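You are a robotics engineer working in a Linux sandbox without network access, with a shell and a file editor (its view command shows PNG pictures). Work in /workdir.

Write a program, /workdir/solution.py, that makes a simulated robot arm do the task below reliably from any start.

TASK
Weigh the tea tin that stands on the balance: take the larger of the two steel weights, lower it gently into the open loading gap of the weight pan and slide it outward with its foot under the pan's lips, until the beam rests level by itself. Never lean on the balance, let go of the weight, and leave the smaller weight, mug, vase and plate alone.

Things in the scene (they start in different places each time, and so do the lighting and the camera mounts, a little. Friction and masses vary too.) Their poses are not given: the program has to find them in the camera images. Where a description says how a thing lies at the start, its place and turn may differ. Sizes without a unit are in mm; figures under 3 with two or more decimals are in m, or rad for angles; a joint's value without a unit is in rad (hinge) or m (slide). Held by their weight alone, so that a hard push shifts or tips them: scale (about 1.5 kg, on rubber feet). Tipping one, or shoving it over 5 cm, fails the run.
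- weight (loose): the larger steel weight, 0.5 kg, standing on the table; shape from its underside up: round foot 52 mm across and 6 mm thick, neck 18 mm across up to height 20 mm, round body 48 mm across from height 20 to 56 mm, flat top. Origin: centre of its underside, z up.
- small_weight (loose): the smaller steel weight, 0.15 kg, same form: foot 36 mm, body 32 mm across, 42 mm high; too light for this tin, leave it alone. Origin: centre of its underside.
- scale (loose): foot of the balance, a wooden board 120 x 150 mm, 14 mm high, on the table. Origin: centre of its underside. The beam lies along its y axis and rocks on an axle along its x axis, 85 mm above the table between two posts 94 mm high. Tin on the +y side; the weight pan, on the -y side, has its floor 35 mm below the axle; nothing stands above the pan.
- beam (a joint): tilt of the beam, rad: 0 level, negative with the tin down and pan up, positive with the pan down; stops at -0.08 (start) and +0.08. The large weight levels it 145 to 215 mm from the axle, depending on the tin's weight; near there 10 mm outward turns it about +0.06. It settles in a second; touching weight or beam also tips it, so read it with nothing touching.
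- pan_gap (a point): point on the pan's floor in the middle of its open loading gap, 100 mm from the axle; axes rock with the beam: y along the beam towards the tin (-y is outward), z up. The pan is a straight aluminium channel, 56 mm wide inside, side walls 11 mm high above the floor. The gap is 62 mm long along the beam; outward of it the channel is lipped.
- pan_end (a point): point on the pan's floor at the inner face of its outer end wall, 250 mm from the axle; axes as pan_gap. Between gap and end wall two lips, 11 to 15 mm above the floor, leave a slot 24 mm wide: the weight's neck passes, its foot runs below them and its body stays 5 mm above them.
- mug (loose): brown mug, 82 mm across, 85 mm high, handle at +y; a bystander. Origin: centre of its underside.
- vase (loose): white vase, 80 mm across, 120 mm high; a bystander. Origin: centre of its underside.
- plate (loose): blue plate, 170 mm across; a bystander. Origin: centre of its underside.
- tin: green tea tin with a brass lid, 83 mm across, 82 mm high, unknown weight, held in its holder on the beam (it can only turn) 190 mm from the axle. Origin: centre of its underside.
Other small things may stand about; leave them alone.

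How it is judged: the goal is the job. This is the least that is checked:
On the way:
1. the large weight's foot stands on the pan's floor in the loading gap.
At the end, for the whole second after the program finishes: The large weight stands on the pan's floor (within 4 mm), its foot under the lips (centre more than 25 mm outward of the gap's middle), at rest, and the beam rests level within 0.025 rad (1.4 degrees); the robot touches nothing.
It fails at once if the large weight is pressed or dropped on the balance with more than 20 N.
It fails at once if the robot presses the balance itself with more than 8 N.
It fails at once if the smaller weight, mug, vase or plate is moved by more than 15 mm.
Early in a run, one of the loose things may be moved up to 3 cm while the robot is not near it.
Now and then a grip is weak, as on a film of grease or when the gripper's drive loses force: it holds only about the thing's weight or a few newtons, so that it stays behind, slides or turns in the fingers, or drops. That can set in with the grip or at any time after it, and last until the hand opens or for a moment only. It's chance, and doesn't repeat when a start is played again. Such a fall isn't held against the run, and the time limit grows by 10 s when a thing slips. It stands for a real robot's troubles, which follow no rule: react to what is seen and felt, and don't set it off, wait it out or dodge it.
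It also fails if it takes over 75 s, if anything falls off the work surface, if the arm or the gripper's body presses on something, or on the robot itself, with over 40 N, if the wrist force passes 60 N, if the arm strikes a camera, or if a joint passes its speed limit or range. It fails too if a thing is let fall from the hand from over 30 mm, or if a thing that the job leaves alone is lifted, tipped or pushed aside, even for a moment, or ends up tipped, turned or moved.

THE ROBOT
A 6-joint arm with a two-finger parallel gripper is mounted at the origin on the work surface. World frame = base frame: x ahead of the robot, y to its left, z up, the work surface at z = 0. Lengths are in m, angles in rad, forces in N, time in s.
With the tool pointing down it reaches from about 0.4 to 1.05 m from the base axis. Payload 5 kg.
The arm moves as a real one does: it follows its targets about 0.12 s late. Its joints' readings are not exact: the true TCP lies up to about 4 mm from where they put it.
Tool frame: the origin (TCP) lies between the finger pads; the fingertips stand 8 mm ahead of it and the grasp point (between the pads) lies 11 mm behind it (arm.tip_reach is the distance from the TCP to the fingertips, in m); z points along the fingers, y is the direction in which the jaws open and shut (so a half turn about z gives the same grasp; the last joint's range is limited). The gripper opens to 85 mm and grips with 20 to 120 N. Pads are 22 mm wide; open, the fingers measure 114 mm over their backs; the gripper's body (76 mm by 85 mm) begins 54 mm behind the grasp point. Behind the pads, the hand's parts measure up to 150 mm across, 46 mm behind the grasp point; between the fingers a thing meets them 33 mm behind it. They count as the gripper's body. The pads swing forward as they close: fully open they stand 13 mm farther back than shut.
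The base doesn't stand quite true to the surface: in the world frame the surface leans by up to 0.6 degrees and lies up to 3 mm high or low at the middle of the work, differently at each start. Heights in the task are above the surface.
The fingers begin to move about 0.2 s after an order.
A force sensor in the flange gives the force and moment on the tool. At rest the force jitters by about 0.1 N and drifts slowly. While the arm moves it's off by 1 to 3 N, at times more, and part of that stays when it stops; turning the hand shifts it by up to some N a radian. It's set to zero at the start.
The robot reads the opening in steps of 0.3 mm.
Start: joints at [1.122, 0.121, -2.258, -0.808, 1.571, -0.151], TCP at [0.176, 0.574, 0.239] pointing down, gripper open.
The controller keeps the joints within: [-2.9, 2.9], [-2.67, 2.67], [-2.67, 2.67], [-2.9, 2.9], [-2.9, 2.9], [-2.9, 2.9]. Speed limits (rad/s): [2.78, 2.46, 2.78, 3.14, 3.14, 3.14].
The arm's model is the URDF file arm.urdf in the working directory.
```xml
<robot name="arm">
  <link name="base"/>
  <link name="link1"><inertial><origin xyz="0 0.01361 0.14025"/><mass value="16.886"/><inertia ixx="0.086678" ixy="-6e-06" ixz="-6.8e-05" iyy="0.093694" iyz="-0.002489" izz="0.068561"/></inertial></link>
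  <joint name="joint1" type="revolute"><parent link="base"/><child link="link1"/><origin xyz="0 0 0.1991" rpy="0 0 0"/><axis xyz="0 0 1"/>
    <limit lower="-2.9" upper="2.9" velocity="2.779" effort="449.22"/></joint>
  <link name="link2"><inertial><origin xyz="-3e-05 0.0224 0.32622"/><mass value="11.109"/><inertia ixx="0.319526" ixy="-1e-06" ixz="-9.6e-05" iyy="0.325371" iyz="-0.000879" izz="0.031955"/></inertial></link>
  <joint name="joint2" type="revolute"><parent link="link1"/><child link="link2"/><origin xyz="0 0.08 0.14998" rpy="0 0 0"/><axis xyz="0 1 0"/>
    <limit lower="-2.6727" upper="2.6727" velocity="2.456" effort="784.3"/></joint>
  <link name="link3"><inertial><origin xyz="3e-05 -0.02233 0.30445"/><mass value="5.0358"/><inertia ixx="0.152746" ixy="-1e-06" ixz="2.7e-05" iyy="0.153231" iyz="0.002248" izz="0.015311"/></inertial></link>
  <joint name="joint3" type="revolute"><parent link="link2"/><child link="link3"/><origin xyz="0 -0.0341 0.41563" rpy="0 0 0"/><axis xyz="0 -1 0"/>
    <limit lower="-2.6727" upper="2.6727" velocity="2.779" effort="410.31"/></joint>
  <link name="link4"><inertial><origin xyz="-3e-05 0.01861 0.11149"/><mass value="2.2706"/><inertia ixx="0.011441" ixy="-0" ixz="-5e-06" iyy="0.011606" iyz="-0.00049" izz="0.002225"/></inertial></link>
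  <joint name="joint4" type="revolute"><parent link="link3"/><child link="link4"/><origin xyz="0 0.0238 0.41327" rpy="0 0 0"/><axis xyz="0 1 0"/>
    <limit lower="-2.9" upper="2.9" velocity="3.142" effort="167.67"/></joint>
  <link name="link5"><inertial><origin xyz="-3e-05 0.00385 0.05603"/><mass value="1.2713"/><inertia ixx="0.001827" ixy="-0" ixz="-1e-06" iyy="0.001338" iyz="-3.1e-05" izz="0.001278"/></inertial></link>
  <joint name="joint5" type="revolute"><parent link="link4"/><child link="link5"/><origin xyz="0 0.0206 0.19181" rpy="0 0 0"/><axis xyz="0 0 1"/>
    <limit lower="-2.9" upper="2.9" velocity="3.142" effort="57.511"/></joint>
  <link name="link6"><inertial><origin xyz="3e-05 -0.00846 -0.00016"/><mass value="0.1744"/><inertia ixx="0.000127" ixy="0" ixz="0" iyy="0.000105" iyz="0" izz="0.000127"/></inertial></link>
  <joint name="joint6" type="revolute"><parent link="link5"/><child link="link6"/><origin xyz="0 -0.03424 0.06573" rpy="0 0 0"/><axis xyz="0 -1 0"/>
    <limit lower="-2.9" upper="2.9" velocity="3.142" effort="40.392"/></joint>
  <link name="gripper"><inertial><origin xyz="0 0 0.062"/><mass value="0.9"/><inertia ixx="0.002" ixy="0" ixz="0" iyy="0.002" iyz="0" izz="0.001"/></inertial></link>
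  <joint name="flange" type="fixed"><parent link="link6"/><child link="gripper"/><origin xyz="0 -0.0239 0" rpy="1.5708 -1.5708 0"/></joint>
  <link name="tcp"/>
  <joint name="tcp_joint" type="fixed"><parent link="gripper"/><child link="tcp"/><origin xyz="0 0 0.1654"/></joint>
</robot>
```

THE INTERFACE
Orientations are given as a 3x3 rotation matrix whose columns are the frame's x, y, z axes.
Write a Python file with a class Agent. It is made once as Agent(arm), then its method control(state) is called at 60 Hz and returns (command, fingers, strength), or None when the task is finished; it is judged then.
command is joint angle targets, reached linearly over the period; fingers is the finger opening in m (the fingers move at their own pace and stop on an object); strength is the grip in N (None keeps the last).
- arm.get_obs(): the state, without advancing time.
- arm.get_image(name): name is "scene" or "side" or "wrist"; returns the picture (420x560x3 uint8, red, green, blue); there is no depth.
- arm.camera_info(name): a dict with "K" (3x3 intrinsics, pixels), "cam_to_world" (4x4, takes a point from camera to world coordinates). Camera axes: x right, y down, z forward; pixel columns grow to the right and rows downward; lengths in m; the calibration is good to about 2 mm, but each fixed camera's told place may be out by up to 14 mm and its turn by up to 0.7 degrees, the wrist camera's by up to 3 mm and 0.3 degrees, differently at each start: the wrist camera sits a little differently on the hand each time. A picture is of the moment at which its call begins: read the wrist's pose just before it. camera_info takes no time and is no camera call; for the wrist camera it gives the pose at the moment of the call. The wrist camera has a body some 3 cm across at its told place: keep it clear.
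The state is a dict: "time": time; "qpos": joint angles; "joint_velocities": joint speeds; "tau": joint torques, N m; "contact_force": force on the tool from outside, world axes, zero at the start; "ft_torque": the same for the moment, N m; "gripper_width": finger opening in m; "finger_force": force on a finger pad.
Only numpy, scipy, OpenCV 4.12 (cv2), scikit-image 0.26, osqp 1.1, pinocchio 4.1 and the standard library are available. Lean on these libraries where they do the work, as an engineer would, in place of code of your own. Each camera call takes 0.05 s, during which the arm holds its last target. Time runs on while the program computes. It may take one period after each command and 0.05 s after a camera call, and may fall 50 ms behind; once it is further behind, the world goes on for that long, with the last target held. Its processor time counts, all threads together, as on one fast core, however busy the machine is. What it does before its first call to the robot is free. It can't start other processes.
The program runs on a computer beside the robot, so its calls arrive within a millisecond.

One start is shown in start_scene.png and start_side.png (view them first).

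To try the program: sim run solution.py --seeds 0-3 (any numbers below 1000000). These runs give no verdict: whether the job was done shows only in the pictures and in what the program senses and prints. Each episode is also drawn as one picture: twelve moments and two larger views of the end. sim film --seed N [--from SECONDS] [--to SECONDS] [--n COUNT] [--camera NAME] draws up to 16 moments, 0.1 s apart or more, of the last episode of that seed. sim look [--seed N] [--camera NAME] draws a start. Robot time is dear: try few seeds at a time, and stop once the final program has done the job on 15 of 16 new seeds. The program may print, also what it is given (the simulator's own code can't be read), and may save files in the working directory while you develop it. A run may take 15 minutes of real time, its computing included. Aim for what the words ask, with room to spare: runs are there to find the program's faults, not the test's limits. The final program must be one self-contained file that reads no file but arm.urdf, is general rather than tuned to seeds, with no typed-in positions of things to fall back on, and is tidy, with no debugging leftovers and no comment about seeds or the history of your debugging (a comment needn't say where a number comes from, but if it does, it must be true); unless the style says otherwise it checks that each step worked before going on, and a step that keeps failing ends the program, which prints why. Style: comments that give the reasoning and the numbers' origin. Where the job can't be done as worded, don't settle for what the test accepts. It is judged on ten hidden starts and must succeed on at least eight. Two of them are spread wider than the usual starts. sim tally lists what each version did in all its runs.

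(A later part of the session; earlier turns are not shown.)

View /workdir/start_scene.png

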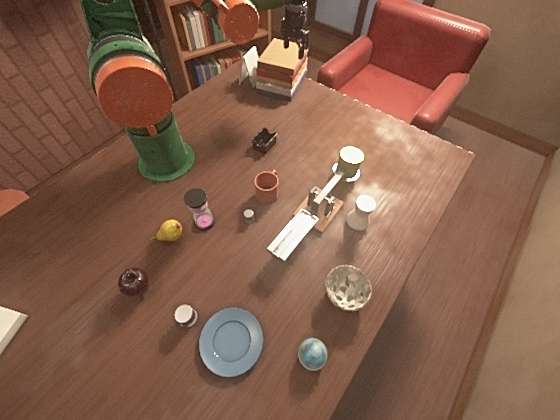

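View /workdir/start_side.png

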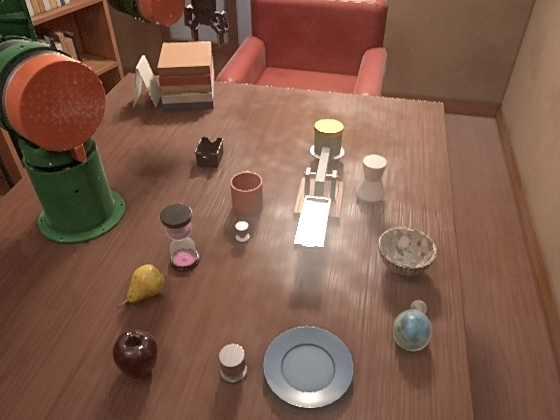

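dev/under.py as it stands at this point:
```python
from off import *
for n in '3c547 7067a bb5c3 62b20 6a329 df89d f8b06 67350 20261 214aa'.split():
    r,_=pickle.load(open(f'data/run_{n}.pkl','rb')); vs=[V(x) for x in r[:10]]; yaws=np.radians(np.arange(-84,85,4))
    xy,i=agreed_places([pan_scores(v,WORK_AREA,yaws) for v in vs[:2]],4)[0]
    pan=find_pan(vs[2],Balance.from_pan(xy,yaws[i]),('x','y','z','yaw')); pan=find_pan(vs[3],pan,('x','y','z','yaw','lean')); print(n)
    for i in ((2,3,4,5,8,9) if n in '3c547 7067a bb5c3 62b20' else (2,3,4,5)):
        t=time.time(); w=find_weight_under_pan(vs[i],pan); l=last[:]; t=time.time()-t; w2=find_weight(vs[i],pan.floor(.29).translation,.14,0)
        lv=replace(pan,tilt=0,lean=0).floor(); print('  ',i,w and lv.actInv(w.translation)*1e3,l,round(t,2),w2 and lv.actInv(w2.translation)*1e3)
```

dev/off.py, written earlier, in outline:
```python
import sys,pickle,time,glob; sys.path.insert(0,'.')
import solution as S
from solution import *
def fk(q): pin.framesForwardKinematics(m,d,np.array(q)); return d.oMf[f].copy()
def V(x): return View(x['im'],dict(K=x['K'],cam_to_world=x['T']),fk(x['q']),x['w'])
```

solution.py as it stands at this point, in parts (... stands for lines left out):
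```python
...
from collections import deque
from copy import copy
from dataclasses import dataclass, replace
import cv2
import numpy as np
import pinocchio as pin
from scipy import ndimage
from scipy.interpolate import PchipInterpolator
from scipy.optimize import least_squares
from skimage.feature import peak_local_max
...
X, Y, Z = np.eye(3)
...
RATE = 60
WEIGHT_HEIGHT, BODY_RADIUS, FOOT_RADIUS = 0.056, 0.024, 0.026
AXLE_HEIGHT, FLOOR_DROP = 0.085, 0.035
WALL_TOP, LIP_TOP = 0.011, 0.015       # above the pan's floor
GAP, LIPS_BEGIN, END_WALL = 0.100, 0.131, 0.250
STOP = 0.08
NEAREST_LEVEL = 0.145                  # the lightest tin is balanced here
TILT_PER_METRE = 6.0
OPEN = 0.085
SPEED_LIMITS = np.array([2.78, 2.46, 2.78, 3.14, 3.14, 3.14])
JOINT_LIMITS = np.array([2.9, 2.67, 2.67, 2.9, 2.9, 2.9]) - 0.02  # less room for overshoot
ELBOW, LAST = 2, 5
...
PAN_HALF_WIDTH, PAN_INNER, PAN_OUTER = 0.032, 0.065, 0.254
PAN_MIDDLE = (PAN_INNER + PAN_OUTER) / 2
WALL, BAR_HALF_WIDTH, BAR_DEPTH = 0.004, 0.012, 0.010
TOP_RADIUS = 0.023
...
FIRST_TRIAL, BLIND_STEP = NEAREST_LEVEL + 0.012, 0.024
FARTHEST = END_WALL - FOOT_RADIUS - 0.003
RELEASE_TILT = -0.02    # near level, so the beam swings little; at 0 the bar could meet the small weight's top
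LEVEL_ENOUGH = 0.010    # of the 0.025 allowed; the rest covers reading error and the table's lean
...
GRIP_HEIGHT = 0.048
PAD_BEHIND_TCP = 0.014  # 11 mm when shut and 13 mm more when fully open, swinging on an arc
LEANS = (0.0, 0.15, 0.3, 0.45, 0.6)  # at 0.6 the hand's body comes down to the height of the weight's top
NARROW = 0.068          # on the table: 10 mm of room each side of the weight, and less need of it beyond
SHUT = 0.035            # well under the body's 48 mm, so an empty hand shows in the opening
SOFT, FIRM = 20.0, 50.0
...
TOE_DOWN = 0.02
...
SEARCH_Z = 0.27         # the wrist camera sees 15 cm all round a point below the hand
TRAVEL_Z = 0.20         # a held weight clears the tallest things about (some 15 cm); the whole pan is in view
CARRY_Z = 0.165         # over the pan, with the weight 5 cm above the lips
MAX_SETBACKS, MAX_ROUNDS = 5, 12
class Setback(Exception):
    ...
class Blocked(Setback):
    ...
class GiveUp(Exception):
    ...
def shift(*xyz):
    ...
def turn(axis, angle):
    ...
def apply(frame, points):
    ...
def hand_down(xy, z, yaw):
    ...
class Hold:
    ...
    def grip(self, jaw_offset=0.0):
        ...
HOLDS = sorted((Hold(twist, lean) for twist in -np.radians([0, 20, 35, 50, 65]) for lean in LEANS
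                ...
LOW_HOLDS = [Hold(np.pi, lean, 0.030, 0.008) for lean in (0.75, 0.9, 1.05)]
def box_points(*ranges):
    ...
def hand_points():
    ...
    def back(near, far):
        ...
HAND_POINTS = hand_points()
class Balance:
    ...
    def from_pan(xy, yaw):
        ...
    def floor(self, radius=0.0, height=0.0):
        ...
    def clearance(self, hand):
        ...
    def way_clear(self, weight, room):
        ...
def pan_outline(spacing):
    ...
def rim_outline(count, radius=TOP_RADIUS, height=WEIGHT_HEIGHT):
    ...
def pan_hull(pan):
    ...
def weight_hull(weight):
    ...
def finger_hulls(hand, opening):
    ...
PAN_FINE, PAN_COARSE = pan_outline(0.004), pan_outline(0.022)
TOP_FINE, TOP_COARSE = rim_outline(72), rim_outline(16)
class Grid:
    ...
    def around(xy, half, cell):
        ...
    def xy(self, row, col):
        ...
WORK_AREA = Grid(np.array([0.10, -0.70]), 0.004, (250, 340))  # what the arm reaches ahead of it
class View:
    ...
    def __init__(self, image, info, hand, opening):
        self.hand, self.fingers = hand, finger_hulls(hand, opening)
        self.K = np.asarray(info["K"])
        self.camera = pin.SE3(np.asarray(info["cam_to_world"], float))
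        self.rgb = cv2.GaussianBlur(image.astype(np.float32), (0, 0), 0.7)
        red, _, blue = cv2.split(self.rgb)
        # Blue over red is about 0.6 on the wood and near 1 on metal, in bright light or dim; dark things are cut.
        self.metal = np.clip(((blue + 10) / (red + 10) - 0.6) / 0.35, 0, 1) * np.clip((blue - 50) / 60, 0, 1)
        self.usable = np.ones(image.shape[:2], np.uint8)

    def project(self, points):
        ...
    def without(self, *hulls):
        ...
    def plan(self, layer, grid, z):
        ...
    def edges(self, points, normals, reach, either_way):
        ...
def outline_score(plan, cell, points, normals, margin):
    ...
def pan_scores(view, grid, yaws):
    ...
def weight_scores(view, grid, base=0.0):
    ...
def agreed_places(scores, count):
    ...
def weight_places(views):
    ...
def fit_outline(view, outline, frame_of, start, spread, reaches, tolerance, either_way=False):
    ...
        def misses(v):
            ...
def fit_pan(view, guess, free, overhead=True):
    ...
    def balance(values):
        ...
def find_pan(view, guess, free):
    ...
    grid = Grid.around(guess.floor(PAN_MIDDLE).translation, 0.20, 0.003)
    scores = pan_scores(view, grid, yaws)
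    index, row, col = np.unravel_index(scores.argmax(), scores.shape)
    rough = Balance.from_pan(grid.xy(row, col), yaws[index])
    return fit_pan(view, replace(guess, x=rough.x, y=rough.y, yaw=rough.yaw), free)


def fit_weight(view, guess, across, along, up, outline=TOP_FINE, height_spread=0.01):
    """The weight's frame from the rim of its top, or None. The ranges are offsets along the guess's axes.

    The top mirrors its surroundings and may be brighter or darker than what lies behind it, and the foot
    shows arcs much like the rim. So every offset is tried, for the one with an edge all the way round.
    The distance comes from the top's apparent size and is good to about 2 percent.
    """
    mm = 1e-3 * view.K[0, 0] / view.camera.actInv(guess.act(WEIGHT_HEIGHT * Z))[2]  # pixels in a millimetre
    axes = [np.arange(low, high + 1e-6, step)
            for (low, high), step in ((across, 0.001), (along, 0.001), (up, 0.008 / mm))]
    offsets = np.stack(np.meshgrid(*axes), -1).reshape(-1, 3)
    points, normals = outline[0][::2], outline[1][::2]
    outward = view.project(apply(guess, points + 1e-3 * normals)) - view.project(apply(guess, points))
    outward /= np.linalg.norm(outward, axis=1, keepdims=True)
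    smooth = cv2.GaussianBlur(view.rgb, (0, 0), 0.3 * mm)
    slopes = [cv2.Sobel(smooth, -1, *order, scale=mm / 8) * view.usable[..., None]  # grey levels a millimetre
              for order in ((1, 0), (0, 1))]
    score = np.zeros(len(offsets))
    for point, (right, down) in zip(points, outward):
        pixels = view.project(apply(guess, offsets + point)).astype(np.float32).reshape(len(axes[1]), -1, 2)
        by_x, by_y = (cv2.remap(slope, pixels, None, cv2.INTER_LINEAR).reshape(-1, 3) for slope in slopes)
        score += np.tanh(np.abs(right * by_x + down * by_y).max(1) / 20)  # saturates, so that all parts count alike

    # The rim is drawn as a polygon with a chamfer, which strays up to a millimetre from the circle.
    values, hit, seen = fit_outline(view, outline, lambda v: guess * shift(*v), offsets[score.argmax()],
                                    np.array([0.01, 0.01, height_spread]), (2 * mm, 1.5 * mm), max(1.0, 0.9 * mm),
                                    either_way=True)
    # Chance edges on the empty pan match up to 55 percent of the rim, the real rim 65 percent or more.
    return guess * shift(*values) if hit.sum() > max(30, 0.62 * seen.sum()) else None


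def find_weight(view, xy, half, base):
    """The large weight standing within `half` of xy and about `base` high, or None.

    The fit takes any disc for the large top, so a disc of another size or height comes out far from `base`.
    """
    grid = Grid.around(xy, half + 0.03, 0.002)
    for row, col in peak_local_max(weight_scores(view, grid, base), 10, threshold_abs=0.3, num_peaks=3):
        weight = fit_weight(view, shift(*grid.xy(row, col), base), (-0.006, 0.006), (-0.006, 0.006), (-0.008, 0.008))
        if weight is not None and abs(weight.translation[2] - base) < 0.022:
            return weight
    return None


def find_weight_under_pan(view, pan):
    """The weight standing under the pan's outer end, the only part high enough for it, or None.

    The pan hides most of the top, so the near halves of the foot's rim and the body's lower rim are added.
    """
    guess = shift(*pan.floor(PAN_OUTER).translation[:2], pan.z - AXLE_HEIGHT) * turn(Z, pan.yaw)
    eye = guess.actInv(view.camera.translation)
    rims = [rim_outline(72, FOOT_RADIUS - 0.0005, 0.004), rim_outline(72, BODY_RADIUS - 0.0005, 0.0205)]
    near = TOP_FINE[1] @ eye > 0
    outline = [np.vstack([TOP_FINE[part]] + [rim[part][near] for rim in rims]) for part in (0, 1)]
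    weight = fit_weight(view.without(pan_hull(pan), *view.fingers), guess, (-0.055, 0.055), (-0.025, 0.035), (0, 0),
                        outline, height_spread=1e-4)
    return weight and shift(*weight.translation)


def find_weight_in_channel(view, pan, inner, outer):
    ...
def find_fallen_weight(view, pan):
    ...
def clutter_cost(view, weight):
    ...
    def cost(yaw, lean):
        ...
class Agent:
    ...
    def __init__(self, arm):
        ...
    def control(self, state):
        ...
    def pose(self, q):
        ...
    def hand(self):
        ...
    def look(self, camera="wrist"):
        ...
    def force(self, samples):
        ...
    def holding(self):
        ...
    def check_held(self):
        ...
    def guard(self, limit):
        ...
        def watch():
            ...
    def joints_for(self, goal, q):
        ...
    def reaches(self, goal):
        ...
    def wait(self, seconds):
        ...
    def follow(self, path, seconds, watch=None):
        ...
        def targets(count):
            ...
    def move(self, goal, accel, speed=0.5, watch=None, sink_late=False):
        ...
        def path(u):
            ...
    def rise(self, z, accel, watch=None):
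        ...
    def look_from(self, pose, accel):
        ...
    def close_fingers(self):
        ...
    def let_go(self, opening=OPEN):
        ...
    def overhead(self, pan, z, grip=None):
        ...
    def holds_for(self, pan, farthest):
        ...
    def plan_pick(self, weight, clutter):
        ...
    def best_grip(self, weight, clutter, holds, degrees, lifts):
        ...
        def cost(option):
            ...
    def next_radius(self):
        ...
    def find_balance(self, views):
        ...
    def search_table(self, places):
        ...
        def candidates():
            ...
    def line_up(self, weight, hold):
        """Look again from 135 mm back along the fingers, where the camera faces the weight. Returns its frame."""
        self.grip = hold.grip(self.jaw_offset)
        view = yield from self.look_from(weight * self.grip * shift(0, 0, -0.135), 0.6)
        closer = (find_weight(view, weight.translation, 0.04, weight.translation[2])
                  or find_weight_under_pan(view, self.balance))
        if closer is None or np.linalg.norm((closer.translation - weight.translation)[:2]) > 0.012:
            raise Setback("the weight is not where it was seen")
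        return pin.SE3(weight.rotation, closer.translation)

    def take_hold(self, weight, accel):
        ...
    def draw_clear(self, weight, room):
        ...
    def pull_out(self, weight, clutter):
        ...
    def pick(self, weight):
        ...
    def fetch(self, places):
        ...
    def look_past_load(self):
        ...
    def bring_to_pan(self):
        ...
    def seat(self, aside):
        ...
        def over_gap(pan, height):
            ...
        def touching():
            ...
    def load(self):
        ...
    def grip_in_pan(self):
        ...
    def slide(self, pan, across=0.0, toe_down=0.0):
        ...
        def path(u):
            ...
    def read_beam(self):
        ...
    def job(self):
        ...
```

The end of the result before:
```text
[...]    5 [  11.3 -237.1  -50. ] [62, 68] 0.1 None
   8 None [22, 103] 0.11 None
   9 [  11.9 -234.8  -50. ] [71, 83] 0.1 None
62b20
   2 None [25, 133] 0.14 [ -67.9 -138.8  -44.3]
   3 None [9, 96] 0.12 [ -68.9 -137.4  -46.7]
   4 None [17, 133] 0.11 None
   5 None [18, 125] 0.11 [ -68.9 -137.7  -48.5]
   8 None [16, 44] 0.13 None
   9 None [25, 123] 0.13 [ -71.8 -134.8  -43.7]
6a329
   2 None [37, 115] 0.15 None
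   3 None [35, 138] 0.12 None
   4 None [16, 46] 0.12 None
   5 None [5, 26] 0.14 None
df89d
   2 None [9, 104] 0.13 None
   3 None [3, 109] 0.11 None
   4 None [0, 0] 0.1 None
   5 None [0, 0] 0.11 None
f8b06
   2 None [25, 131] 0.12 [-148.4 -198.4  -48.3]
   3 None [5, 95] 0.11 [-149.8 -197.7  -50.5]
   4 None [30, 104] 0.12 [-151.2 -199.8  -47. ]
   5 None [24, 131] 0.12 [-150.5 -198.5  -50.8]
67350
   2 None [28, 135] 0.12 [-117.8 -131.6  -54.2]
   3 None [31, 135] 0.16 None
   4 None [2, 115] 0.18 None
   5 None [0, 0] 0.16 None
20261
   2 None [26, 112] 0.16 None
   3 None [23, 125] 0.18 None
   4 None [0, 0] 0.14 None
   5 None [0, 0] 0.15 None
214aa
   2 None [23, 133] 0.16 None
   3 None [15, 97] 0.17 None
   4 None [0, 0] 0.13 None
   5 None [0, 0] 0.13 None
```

```bash
cd /workdir; cat dev/ed.py - > dev/edit9.py <<'E'
rep('red, _, blue = cv2.split','red, green, blue = cv2.split')
rep('''        # Blue over red is about 0.6 on the wood and near 1 on metal, in bright light or dim; dark things are cut.
        self.metal = np.clip(((blue + 10) / (red + 10) - 0.6) / 0.35, 0, 1) * np.clip((blue - 50) / 60, 0, 1)''','''        # The lesser of green and blue is about 0.6 of red on the wood and equal to it on metal, in bright light
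        # or dim. Dark things are cut.
        lesser = np.minimum(green, blue)
        self.metal = np.clip(((lesser + 10) / (red + 10) - 0.6) / 0.35, 0, 1) * np.clip((lesser - 50) / 60, 0, 1)''')
rep('up, outline=TOP_FINE, height_spread=0.01):','up=None, outline=TOP_FINE):')
rep('''The ranges are offsets along the guess's axes.
''','''The ranges are offsets along the guess's axes;
    without one for `up`, the height is taken as known.
''')
rep('(up, 0.008 / mm))]','(up or (0, 0), 0.008 / mm))]')
between('    values, hit, seen = fit_outline(view, outline, lambda v: guess','def find_weight(','''    def placed(values):
        return guess * shift(*values[:2], values[2] if up else 0)

    values, hit, seen = fit_outline(view, outline, placed, offsets[score.argmax()], np.full(3, 0.01),
                                    (2 * mm, 1.5 * mm), max(1.0, 0.9 * mm), either_way=True)
    # Chance edges on the empty pan match up to 55 percent of the rim, the real rim 65 percent or more.
    return placed(values) if hit.sum() > max(40, 0.62 * seen.sum()) else None


''')
rep('''    # The rim is drawn as a polygon with a chamfer, which strays up to a millimetre from the circle.
    def placed(values):
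        return guess * shift(*values[:2], values[2] if up else 0)

''','''    def placed(values):
        return guess * shift(*values[:2], values[2] if up else 0)

    # The rim is drawn as a polygon with a chamfer, which strays up to a millimetre from the circle.
''')
rep('''    guess = shift(*pan.floor(PAN_OUTER).translation[:2], pan.z - AXLE_HEIGHT) * turn(Z, pan.yaw)''','''    guess = replace(pan, tilt=0).floor(PAN_OUTER, FLOOR_DROP - AXLE_HEIGHT)''')
rep('''(-0.025, 0.035), (0, 0),
                        outline, height_spread=1e-4)''','''(-0.025, 0.035),
                        outline=outline)''')
rep('threshold_abs=0.3','threshold_abs=0.45')
rep('''        closer = (find_weight(view, weight.translation, 0.04, weight.translation[2])
                  or find_weight_under_pan(view, self.balance))
''','''        if hold in LOW_HOLDS:
            closer = find_weight_under_pan(view, self.balance)
        else:
            closer = find_weight(view, weight.translation, 0.04, weight.translation[2])
''')
save()
E
python3 dev/edit9.py; python3 dev/under.py | head -30
cat > dev/sc.py <<'E'
from off import *
# score margins of the searches over all recordings
for fn in sorted(glob.glob('data/run_*.pkl')):
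    r,_=pickle.load(open(fn,'rb')); vs=[V(x) for x in r[:6]]; yaws=np.radians(np.arange(-84,85,4))
    xy,i=agreed_places([pan_scores(v,WORK_AREA,yaws) for v in vs[:2]],4)[0]; pan=find_pan(vs[2],Balance.from_pan(xy,yaws[i]),('x','y','z','yaw'))
    pl=weight_places(vs[:2]); out=[]
    for v in vs[4:6]:
        g=Grid.around(pl[0],.17,.002); s=weight_scores(v,g); out.append([round(float(s[tuple(k)]),2) for k in peak_local_max(s,10,num_peaks=2)])
    w=find_weight(vs[4],pl[0],.14,0); print(fn[9:14],pan is not None,w and np.array([np.linalg.norm(p-w.translation[:2])*1e3 for p in pl]),out)
E
python3 dev/sc.py; cat solution.py dev/tail.py > dev/rec.py; sim run dev/rec.py --seeds 12,23,72,48 | cut -c1-170
```

```text
3c547
   2 [ -19.2 -237.3  -46.2] [46, 53] 0.11 None
   3 None [26, 40] 0.11 None
   4 [ -18.1 -237.2  -46.2] [51, 62] 0.14 None
   5 [ -18.6 -238.3  -46.2] [80, 98] 0.16 [ -19.2 -237.6  -50.1]
   8 None [13, 34] 0.12 None
   9 [ -20.6 -238.4  -46.2] [84, 99] 0.14 [ -18.3 -255.3  -69.8]
7067a
   2 [  28.5 -249.7  -49.5] [83, 101] 0.21 [  28.4 -249.6  -49.9]
   3 None [64, 110] 0.19 None
   4 [  28.9 -249.   -49.5] [105, 119] 0.11 [  29.1 -249.   -50.8]
   5 [  28.7 -249.8  -49.5] [91, 107] 0.16 [  29.2 -249.9  -52.1]
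   8 [  30.  -251.4  -49.5] [50, 71] 0.15 [  28.8 -250.3  -41.8]
   9 [  29.4 -254.   -49.5] [82, 121] 0.13 [  30.3 -251.1  -56.7]
bb5c3
   2 None [29, 137] 0.12 None
   3 None [24, 39] 0.12 None
   4 [  11.3 -238.2  -46.8] [66, 80] 0.16 None
   5 [  10.7 -238.3  -46.8] [57, 67] 0.16 None
   8 None [22, 108] 0.16 None
   9 [  11.8 -236.7  -46.8] [74, 79] 0.16 None
62b20
   2 None [27, 127] 0.12 [ -67.9 -138.8  -44.3]
   3 None [12, 91] 0.12 [ -68.9 -137.4  -46.7]
   4 None [17, 133] 0.14 None
   5 None [17, 125] 0.11 [ -68.9 -137.7  -48.5]
   8 None [18, 50] 0.12 None
   9 None [27, 122] 0.13 [ -71.8 -134.8  -43.7]
6a329
   2 None [36, 115] 0.12 None
00186 True [ 13.2 171.5 441.9 214.2 403.1] [[1.0, 0.51], [1.0, 0.55]]
20261 True [  5.5 269.3 436.1 178.8 263.5] [[0.98, 0.54], [1.0, 0.47]]
214aa True [ 12.4 322.6 392.8 217.9 318. ] [[1.0, 0.56], [1.0, 0.5]]
3c547 True None [[0.06, 0.0], [0.0, 0.0]]
62b20 True None [[0.63, 0.54], [1.0, 0.63]]
67350 True [ 18.   59.5 433.8 180.1 147.3] [[1.0, 0.55], [1.0, 0.59]]
6a329 True [ 14.  319.1 417.2 539.3 324.2] [[1.0, 0.41], [0.94, 0.84]]
6bdf0 True [  8.5 206.7 391.1  93.7 310.1] [[1.0, 0.58], [1.0, 0.64]]
6dd48 True [  7.4 525.1  95.2 341.3 157.5] [[1.0, 0.57], [1.0, 0.65]]
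702c8 True [ 12.6 454.6 313.  215.1 105. ] [[1.0, 0.54], [1.0, 0.7]]
7067a True None [[], []]
7e453 True [ 17.5 547.2  68.7 465.8 299.3] [[0.98, 0.65], [1.0, 0.56]]
bb5c3 True None [[0.52, 0.5], [0.44, 0.42]]
cc416 True [ 27.9 424.6 234.4 243.1 215.4] [[1.0, 0.58], [1.0, 0.55]]
dac68 True [  5.8 360.3 416.5 549.  272.5] [[1.0, 0.56], [0.9, 0.42]]
df89d True [  4.2 455.2 562.8 527.9 639. ] [[1.0, 0.53], [1.0, 0.72]]
f8b06 True [ 17.5 126.3 359.5 158.7 262. ] [[1.0, 0.54], [1.0, 0.73]]
seed 12: ran (49.48 s, 0.53 s of it while the program computed)
  peaks (forces smoothed over 0.04 s; joint_speed as a share of its limit): {'wrist_N': 20.76, 'joint_speed': 0.59}
  printed:
       4.2 find_balance (array([ 0.4971,  0.2735,  0.087 , -0.0657, -0.0158, -0.08  ]), 0, 0.0) [125, 126]
       7.6 search_table (array([ 0.3368, -0.0986,  0.003 ]), array([-0.1355, -0.3721, -0.0852])) [50, 72]
       9.3 line_up (array([ 0.3337, -0.0988,  0.0023]), -1.4, 0.6, 0.0778) [56, 72]
    Setback at 11.8 s: the weight is not between the fingers.
       16.9 search_table (array([ 0.3377, -0.1003,  0.0063]), array([-0.1345, -0.374 , -0.0821])) [53, 72]
       18.6 line_up (array([ 0.3337, -0.1   ,  0.0034]), -1.4, 0.6, 0.0791) [47, 72]
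    Setback at 21.1 s: the weight is not between the fingers.
       26.2 search_table (array([ 0.337 , -0.1008,  0.0061]), array([-0.1352, -0.3745, -0.0823])) [47, 72]
       27.9 line_up (array([ 0.3333, -0.1012,  0.0024]), -1.4, 0.6, 0.0801) [53, 72]
    Setback at 30.4 s: the weight is not between the fingers.
       35.5 search_table (array([ 0.3372, -0.1022,  0.006 ]), array([-0.1349, -0.3759, -0.0825])) [52, 72]
       37.2 line_up (array([ 0.3331, -0.1024,  0.003 ]), -1.4, 0.6, 0.0813) [54, 72]
    Setback at 39.7 s: the weight is not between the fingers.
       44.8 search_table (array([0.4636, 0.0378, 0.0058]), array([-0.0179, -0.2286, -0.0686])) [70, 82]
    Giving up: the weight cannot be gripped without touching the balance.
    data/run_3c547.pkl
seed 23: ran (59.43 s, 0.56 s of it while the program computed)
  peaks (forces smoothed over 0.04 s; joint_speed as a share of its limit): {'wrist_N': 12.95, 'joint_speed': 0.59}
  printed:
       4.5 find_balance (array([ 0.5457,  0.2037,  0.0901, -0.098 , -0.0026, -0.08  ]), 0, 0.0) [126, 126]
       8.2 search_table (array([ 0.5499, -0.0485,  0.008 ]), array([ 0.0288, -0.243 , -0.0675])) [50, 72]
       13.2 line_up (array([ 0.5525, -0.052 ,  0.0057]), 0.52, 0.9, 0.0178) [99, 124]
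       20.5 pull_out [ 0.5476 -0.1019] [99, 124]
       23.9 search_table (array([ 0.5453, -0.0973,  0.009 ]), array([ 0.0291, -0.2919, -0.0705])) [72, 72]
       25.2 line_up (array([ 0.5451, -0.0969,  0.0065]), -0.0, 0.0, 0.0185) [72, 72]
       31.1 bring_to_pan (array([ 0.5456,  0.2035,  0.0901, -0.098 , -0.0026, -0.08  ]), array([-0.0003, -0.0018,  0.0374])) [61, 61]
       35.7 seat (array([ 0.5451,  0.2036,  0.0894, -0.098 , -0.0026, -0.05  ]), array([-0.0003, -0.0019,  0.0352])) [44, 44]
       39.7 read_beam [ 0.5456  0.2035  0.0901 -0.0976 -0.0026 -0.0807] [126, 126]
    Weight 158.1 mm from the axle, beam at -0.0807 rad.
       42.5 grip_in_pan (array([ 0.5454,  0.2033,  0.0891, -0.0976, -0.0026, -0.0807]), -0.0006, 0.1572) [58, 72]
       46.0 read_beam [ 0.5457  0.2036  0.0901 -0.0977 -0.0026 -0.0802] [126, 126]
    Weight 181.6 mm from the axle, beam at -0.0802 rad.
       48.7 grip_in_pan (array([ 0.5457,  0.2035,  0.0892, -0.0977, -0.0026, -0.0802]), -0.0002, 0.1811) [63, 72]
       52.2 read_beam [ 0.5457  0.2035  0.0901 -0.0977 -0.0026  0.0265] [126, 126]
    Weight 205.3 mm from the axle, beam at +0.0265 rad.
       55.0 grip_in_pan (array([ 0.5459,  0.2035,  0.0894, -0.0977, -0.0026,  0.0265]), -0.0003, 0.2052) [59, 72]
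       58.1 read_beam [ 0.5457  0.2035  0.0901 -0.0979 -0.0026  0.0032] [126, 126]
    Weight 201.0 mm from the axle, beam at +0.0032 rad.
    The beam rests level.
    data/run_7067a.pkl
seed 72: ran (45.89 s, 0.62 s of it while the program computed)
  peaks (forces smoothed over 0.04 s; joint_speed as a share of its limit): {'wrist_N': 10.44, 'joint_speed': 0.59}
  printed:
       4.8 find_balance (array([ 0.5592,  0.0981,  0.0856, -0.095 , -0.0129, -0.08  ]), 0, 0.0) [126, 126]
       6.3 search_table (array([ 0.5481, -0.141 ,  0.0036]), array([ 0.0116, -0.2304, -0.0687])) [74, 83]
       11.5 line_up (array([ 0.5484, -0.1397,  0.0036]), -0.0, 1.05, 0.0069) [68, 84]
       19.0 pull_out [ 0.5421 -0.2056] [68, 84]
       22.7 search_table (array([ 0.542 , -0.2068,  0.0075]), array([ 0.0118, -0.2966, -0.071 ])) [72, 72]
       24.0 line_up (array([ 0.5435, -0.2059,  0.0052]), 0.52, 0.0, 0.0131) [70, 72]
       29.9 bring_to_pan (array([ 0.5585,  0.0985,  0.0856, -0.0917, -0.0129, -0.08  ]), array([-0.0003, -0.0014,  0.0371])) [61, 61]
       34.2 seat (array([ 0.5581,  0.0985,  0.0852, -0.0917, -0.0129, -0.05  ]), array([-0.0003, -0.0012,  0.0377])) [44, 44]
       38.3 read_beam [ 0.5593  0.0981  0.0856 -0.095  -0.0129 -0.0785] [126, 126]
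    Weight 156.8 mm from the axle, beam at -0.0785 rad.
       41.0 grip_in_pan (array([ 0.5589,  0.0987,  0.0848, -0.095 , -0.0129, -0.0785]), -0.0005, 0.1564) [56, 72]
       44.5 read_beam [ 0.559   0.0982  0.0856 -0.0943 -0.0129  0.0054] [124, 126]
    Weight 180.2 mm from the axle, beam at +0.0054 rad.
    The beam rests level.
    data/run_bb5c3.pkl
seed 48: ran (42.88 s, 0.4 s of it while the program computed)
  peaks (forces smoothed over 0.04 s; joint_speed as a share of its limit): {'wrist_N': 7.27, 'joint_speed': 0.59}
  printed:
       5.2 find_balance (array([ 0.5564,  0.0401,  0.0815,  0.1926, -0.0037, -0.08  ]), 0, 0.0) [126, 126]
       6.4 search_table (array([ 0.5135, -0.1089,  0.0022]), array([-0.0707, -0.1309, -0.0556])) [72, 72]
       8.2 line_up (array([ 0.5069, -0.108 ,  0.001 ]), -1.4, 0.0, 0.0154) [71, 72]
       14.1 bring_to_pan (array([ 0.5561,  0.0403,  0.0815,  0.1929, -0.0037, -0.08  ]), array([-0.0022, -0.0022,  0.0386])) [62, 62]
       18.6 seat (array([ 0.5553,  0.0402,  0.0815,  0.1929, -0.0037, -0.05  ]), array([-0.0024, -0.0037,  0.0382])) [44, 44]
       22.7 read_beam [ 0.5564  0.0402  0.0815  0.1927 -0.0037 -0.0783] [126, 126]
    Weight 157.0 mm from the axle, beam at -0.0783 rad.
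       25.4 grip_in_pan (array([ 0.5559,  0.0404,  0.0815,  0.1927, -0.0037, -0.0783]), -0.0009, 0.1575) [58, 72]
       29.0 read_beam [ 0.5564  0.0402  0.0815  0.1925 -0.0037 -0.0778] [126, 126]
    Weight 181.5 mm from the axle, beam at -0.0778 rad.
       31.7 grip_in_pan (array([ 0.5562,  0.0405,  0.0814,  0.1925, -0.0037, -0.0778]), -0.0006, 0.1812) [60, 72]
       35.3 read_beam [ 0.5566  0.04    0.0815  0.1917 -0.0037  0.0133] [126, 126]
    Weight 205.6 mm from the axle, beam at +0.0133 rad.
       38.1 grip_in_pan (array([ 0.5564,  0.0409,  0.0808,  0.1917, -0.0037,  0.0133]), -0.0, 0.2056) [56, 72]
       41.5 read_beam [ 0.5565  0.0399  0.0815  0.1919 -0.0037  0.002 ] [126, 126]
    Weight 202.9 mm from the axle, beam at +0.0020 rad.
    The beam rests level.
    data/run_62b20.pkl
seed 12 drawn, picture: /workdir/pics/film_33_12.png
seed 23 drawn, picture: /workdir/pics/film_33_23.png
seed 48 drawn, picture: /workdir/pics/film_33_48.png
seed 72 drawn, picture: /workdir/pics/film_33_72.png
4 run
```

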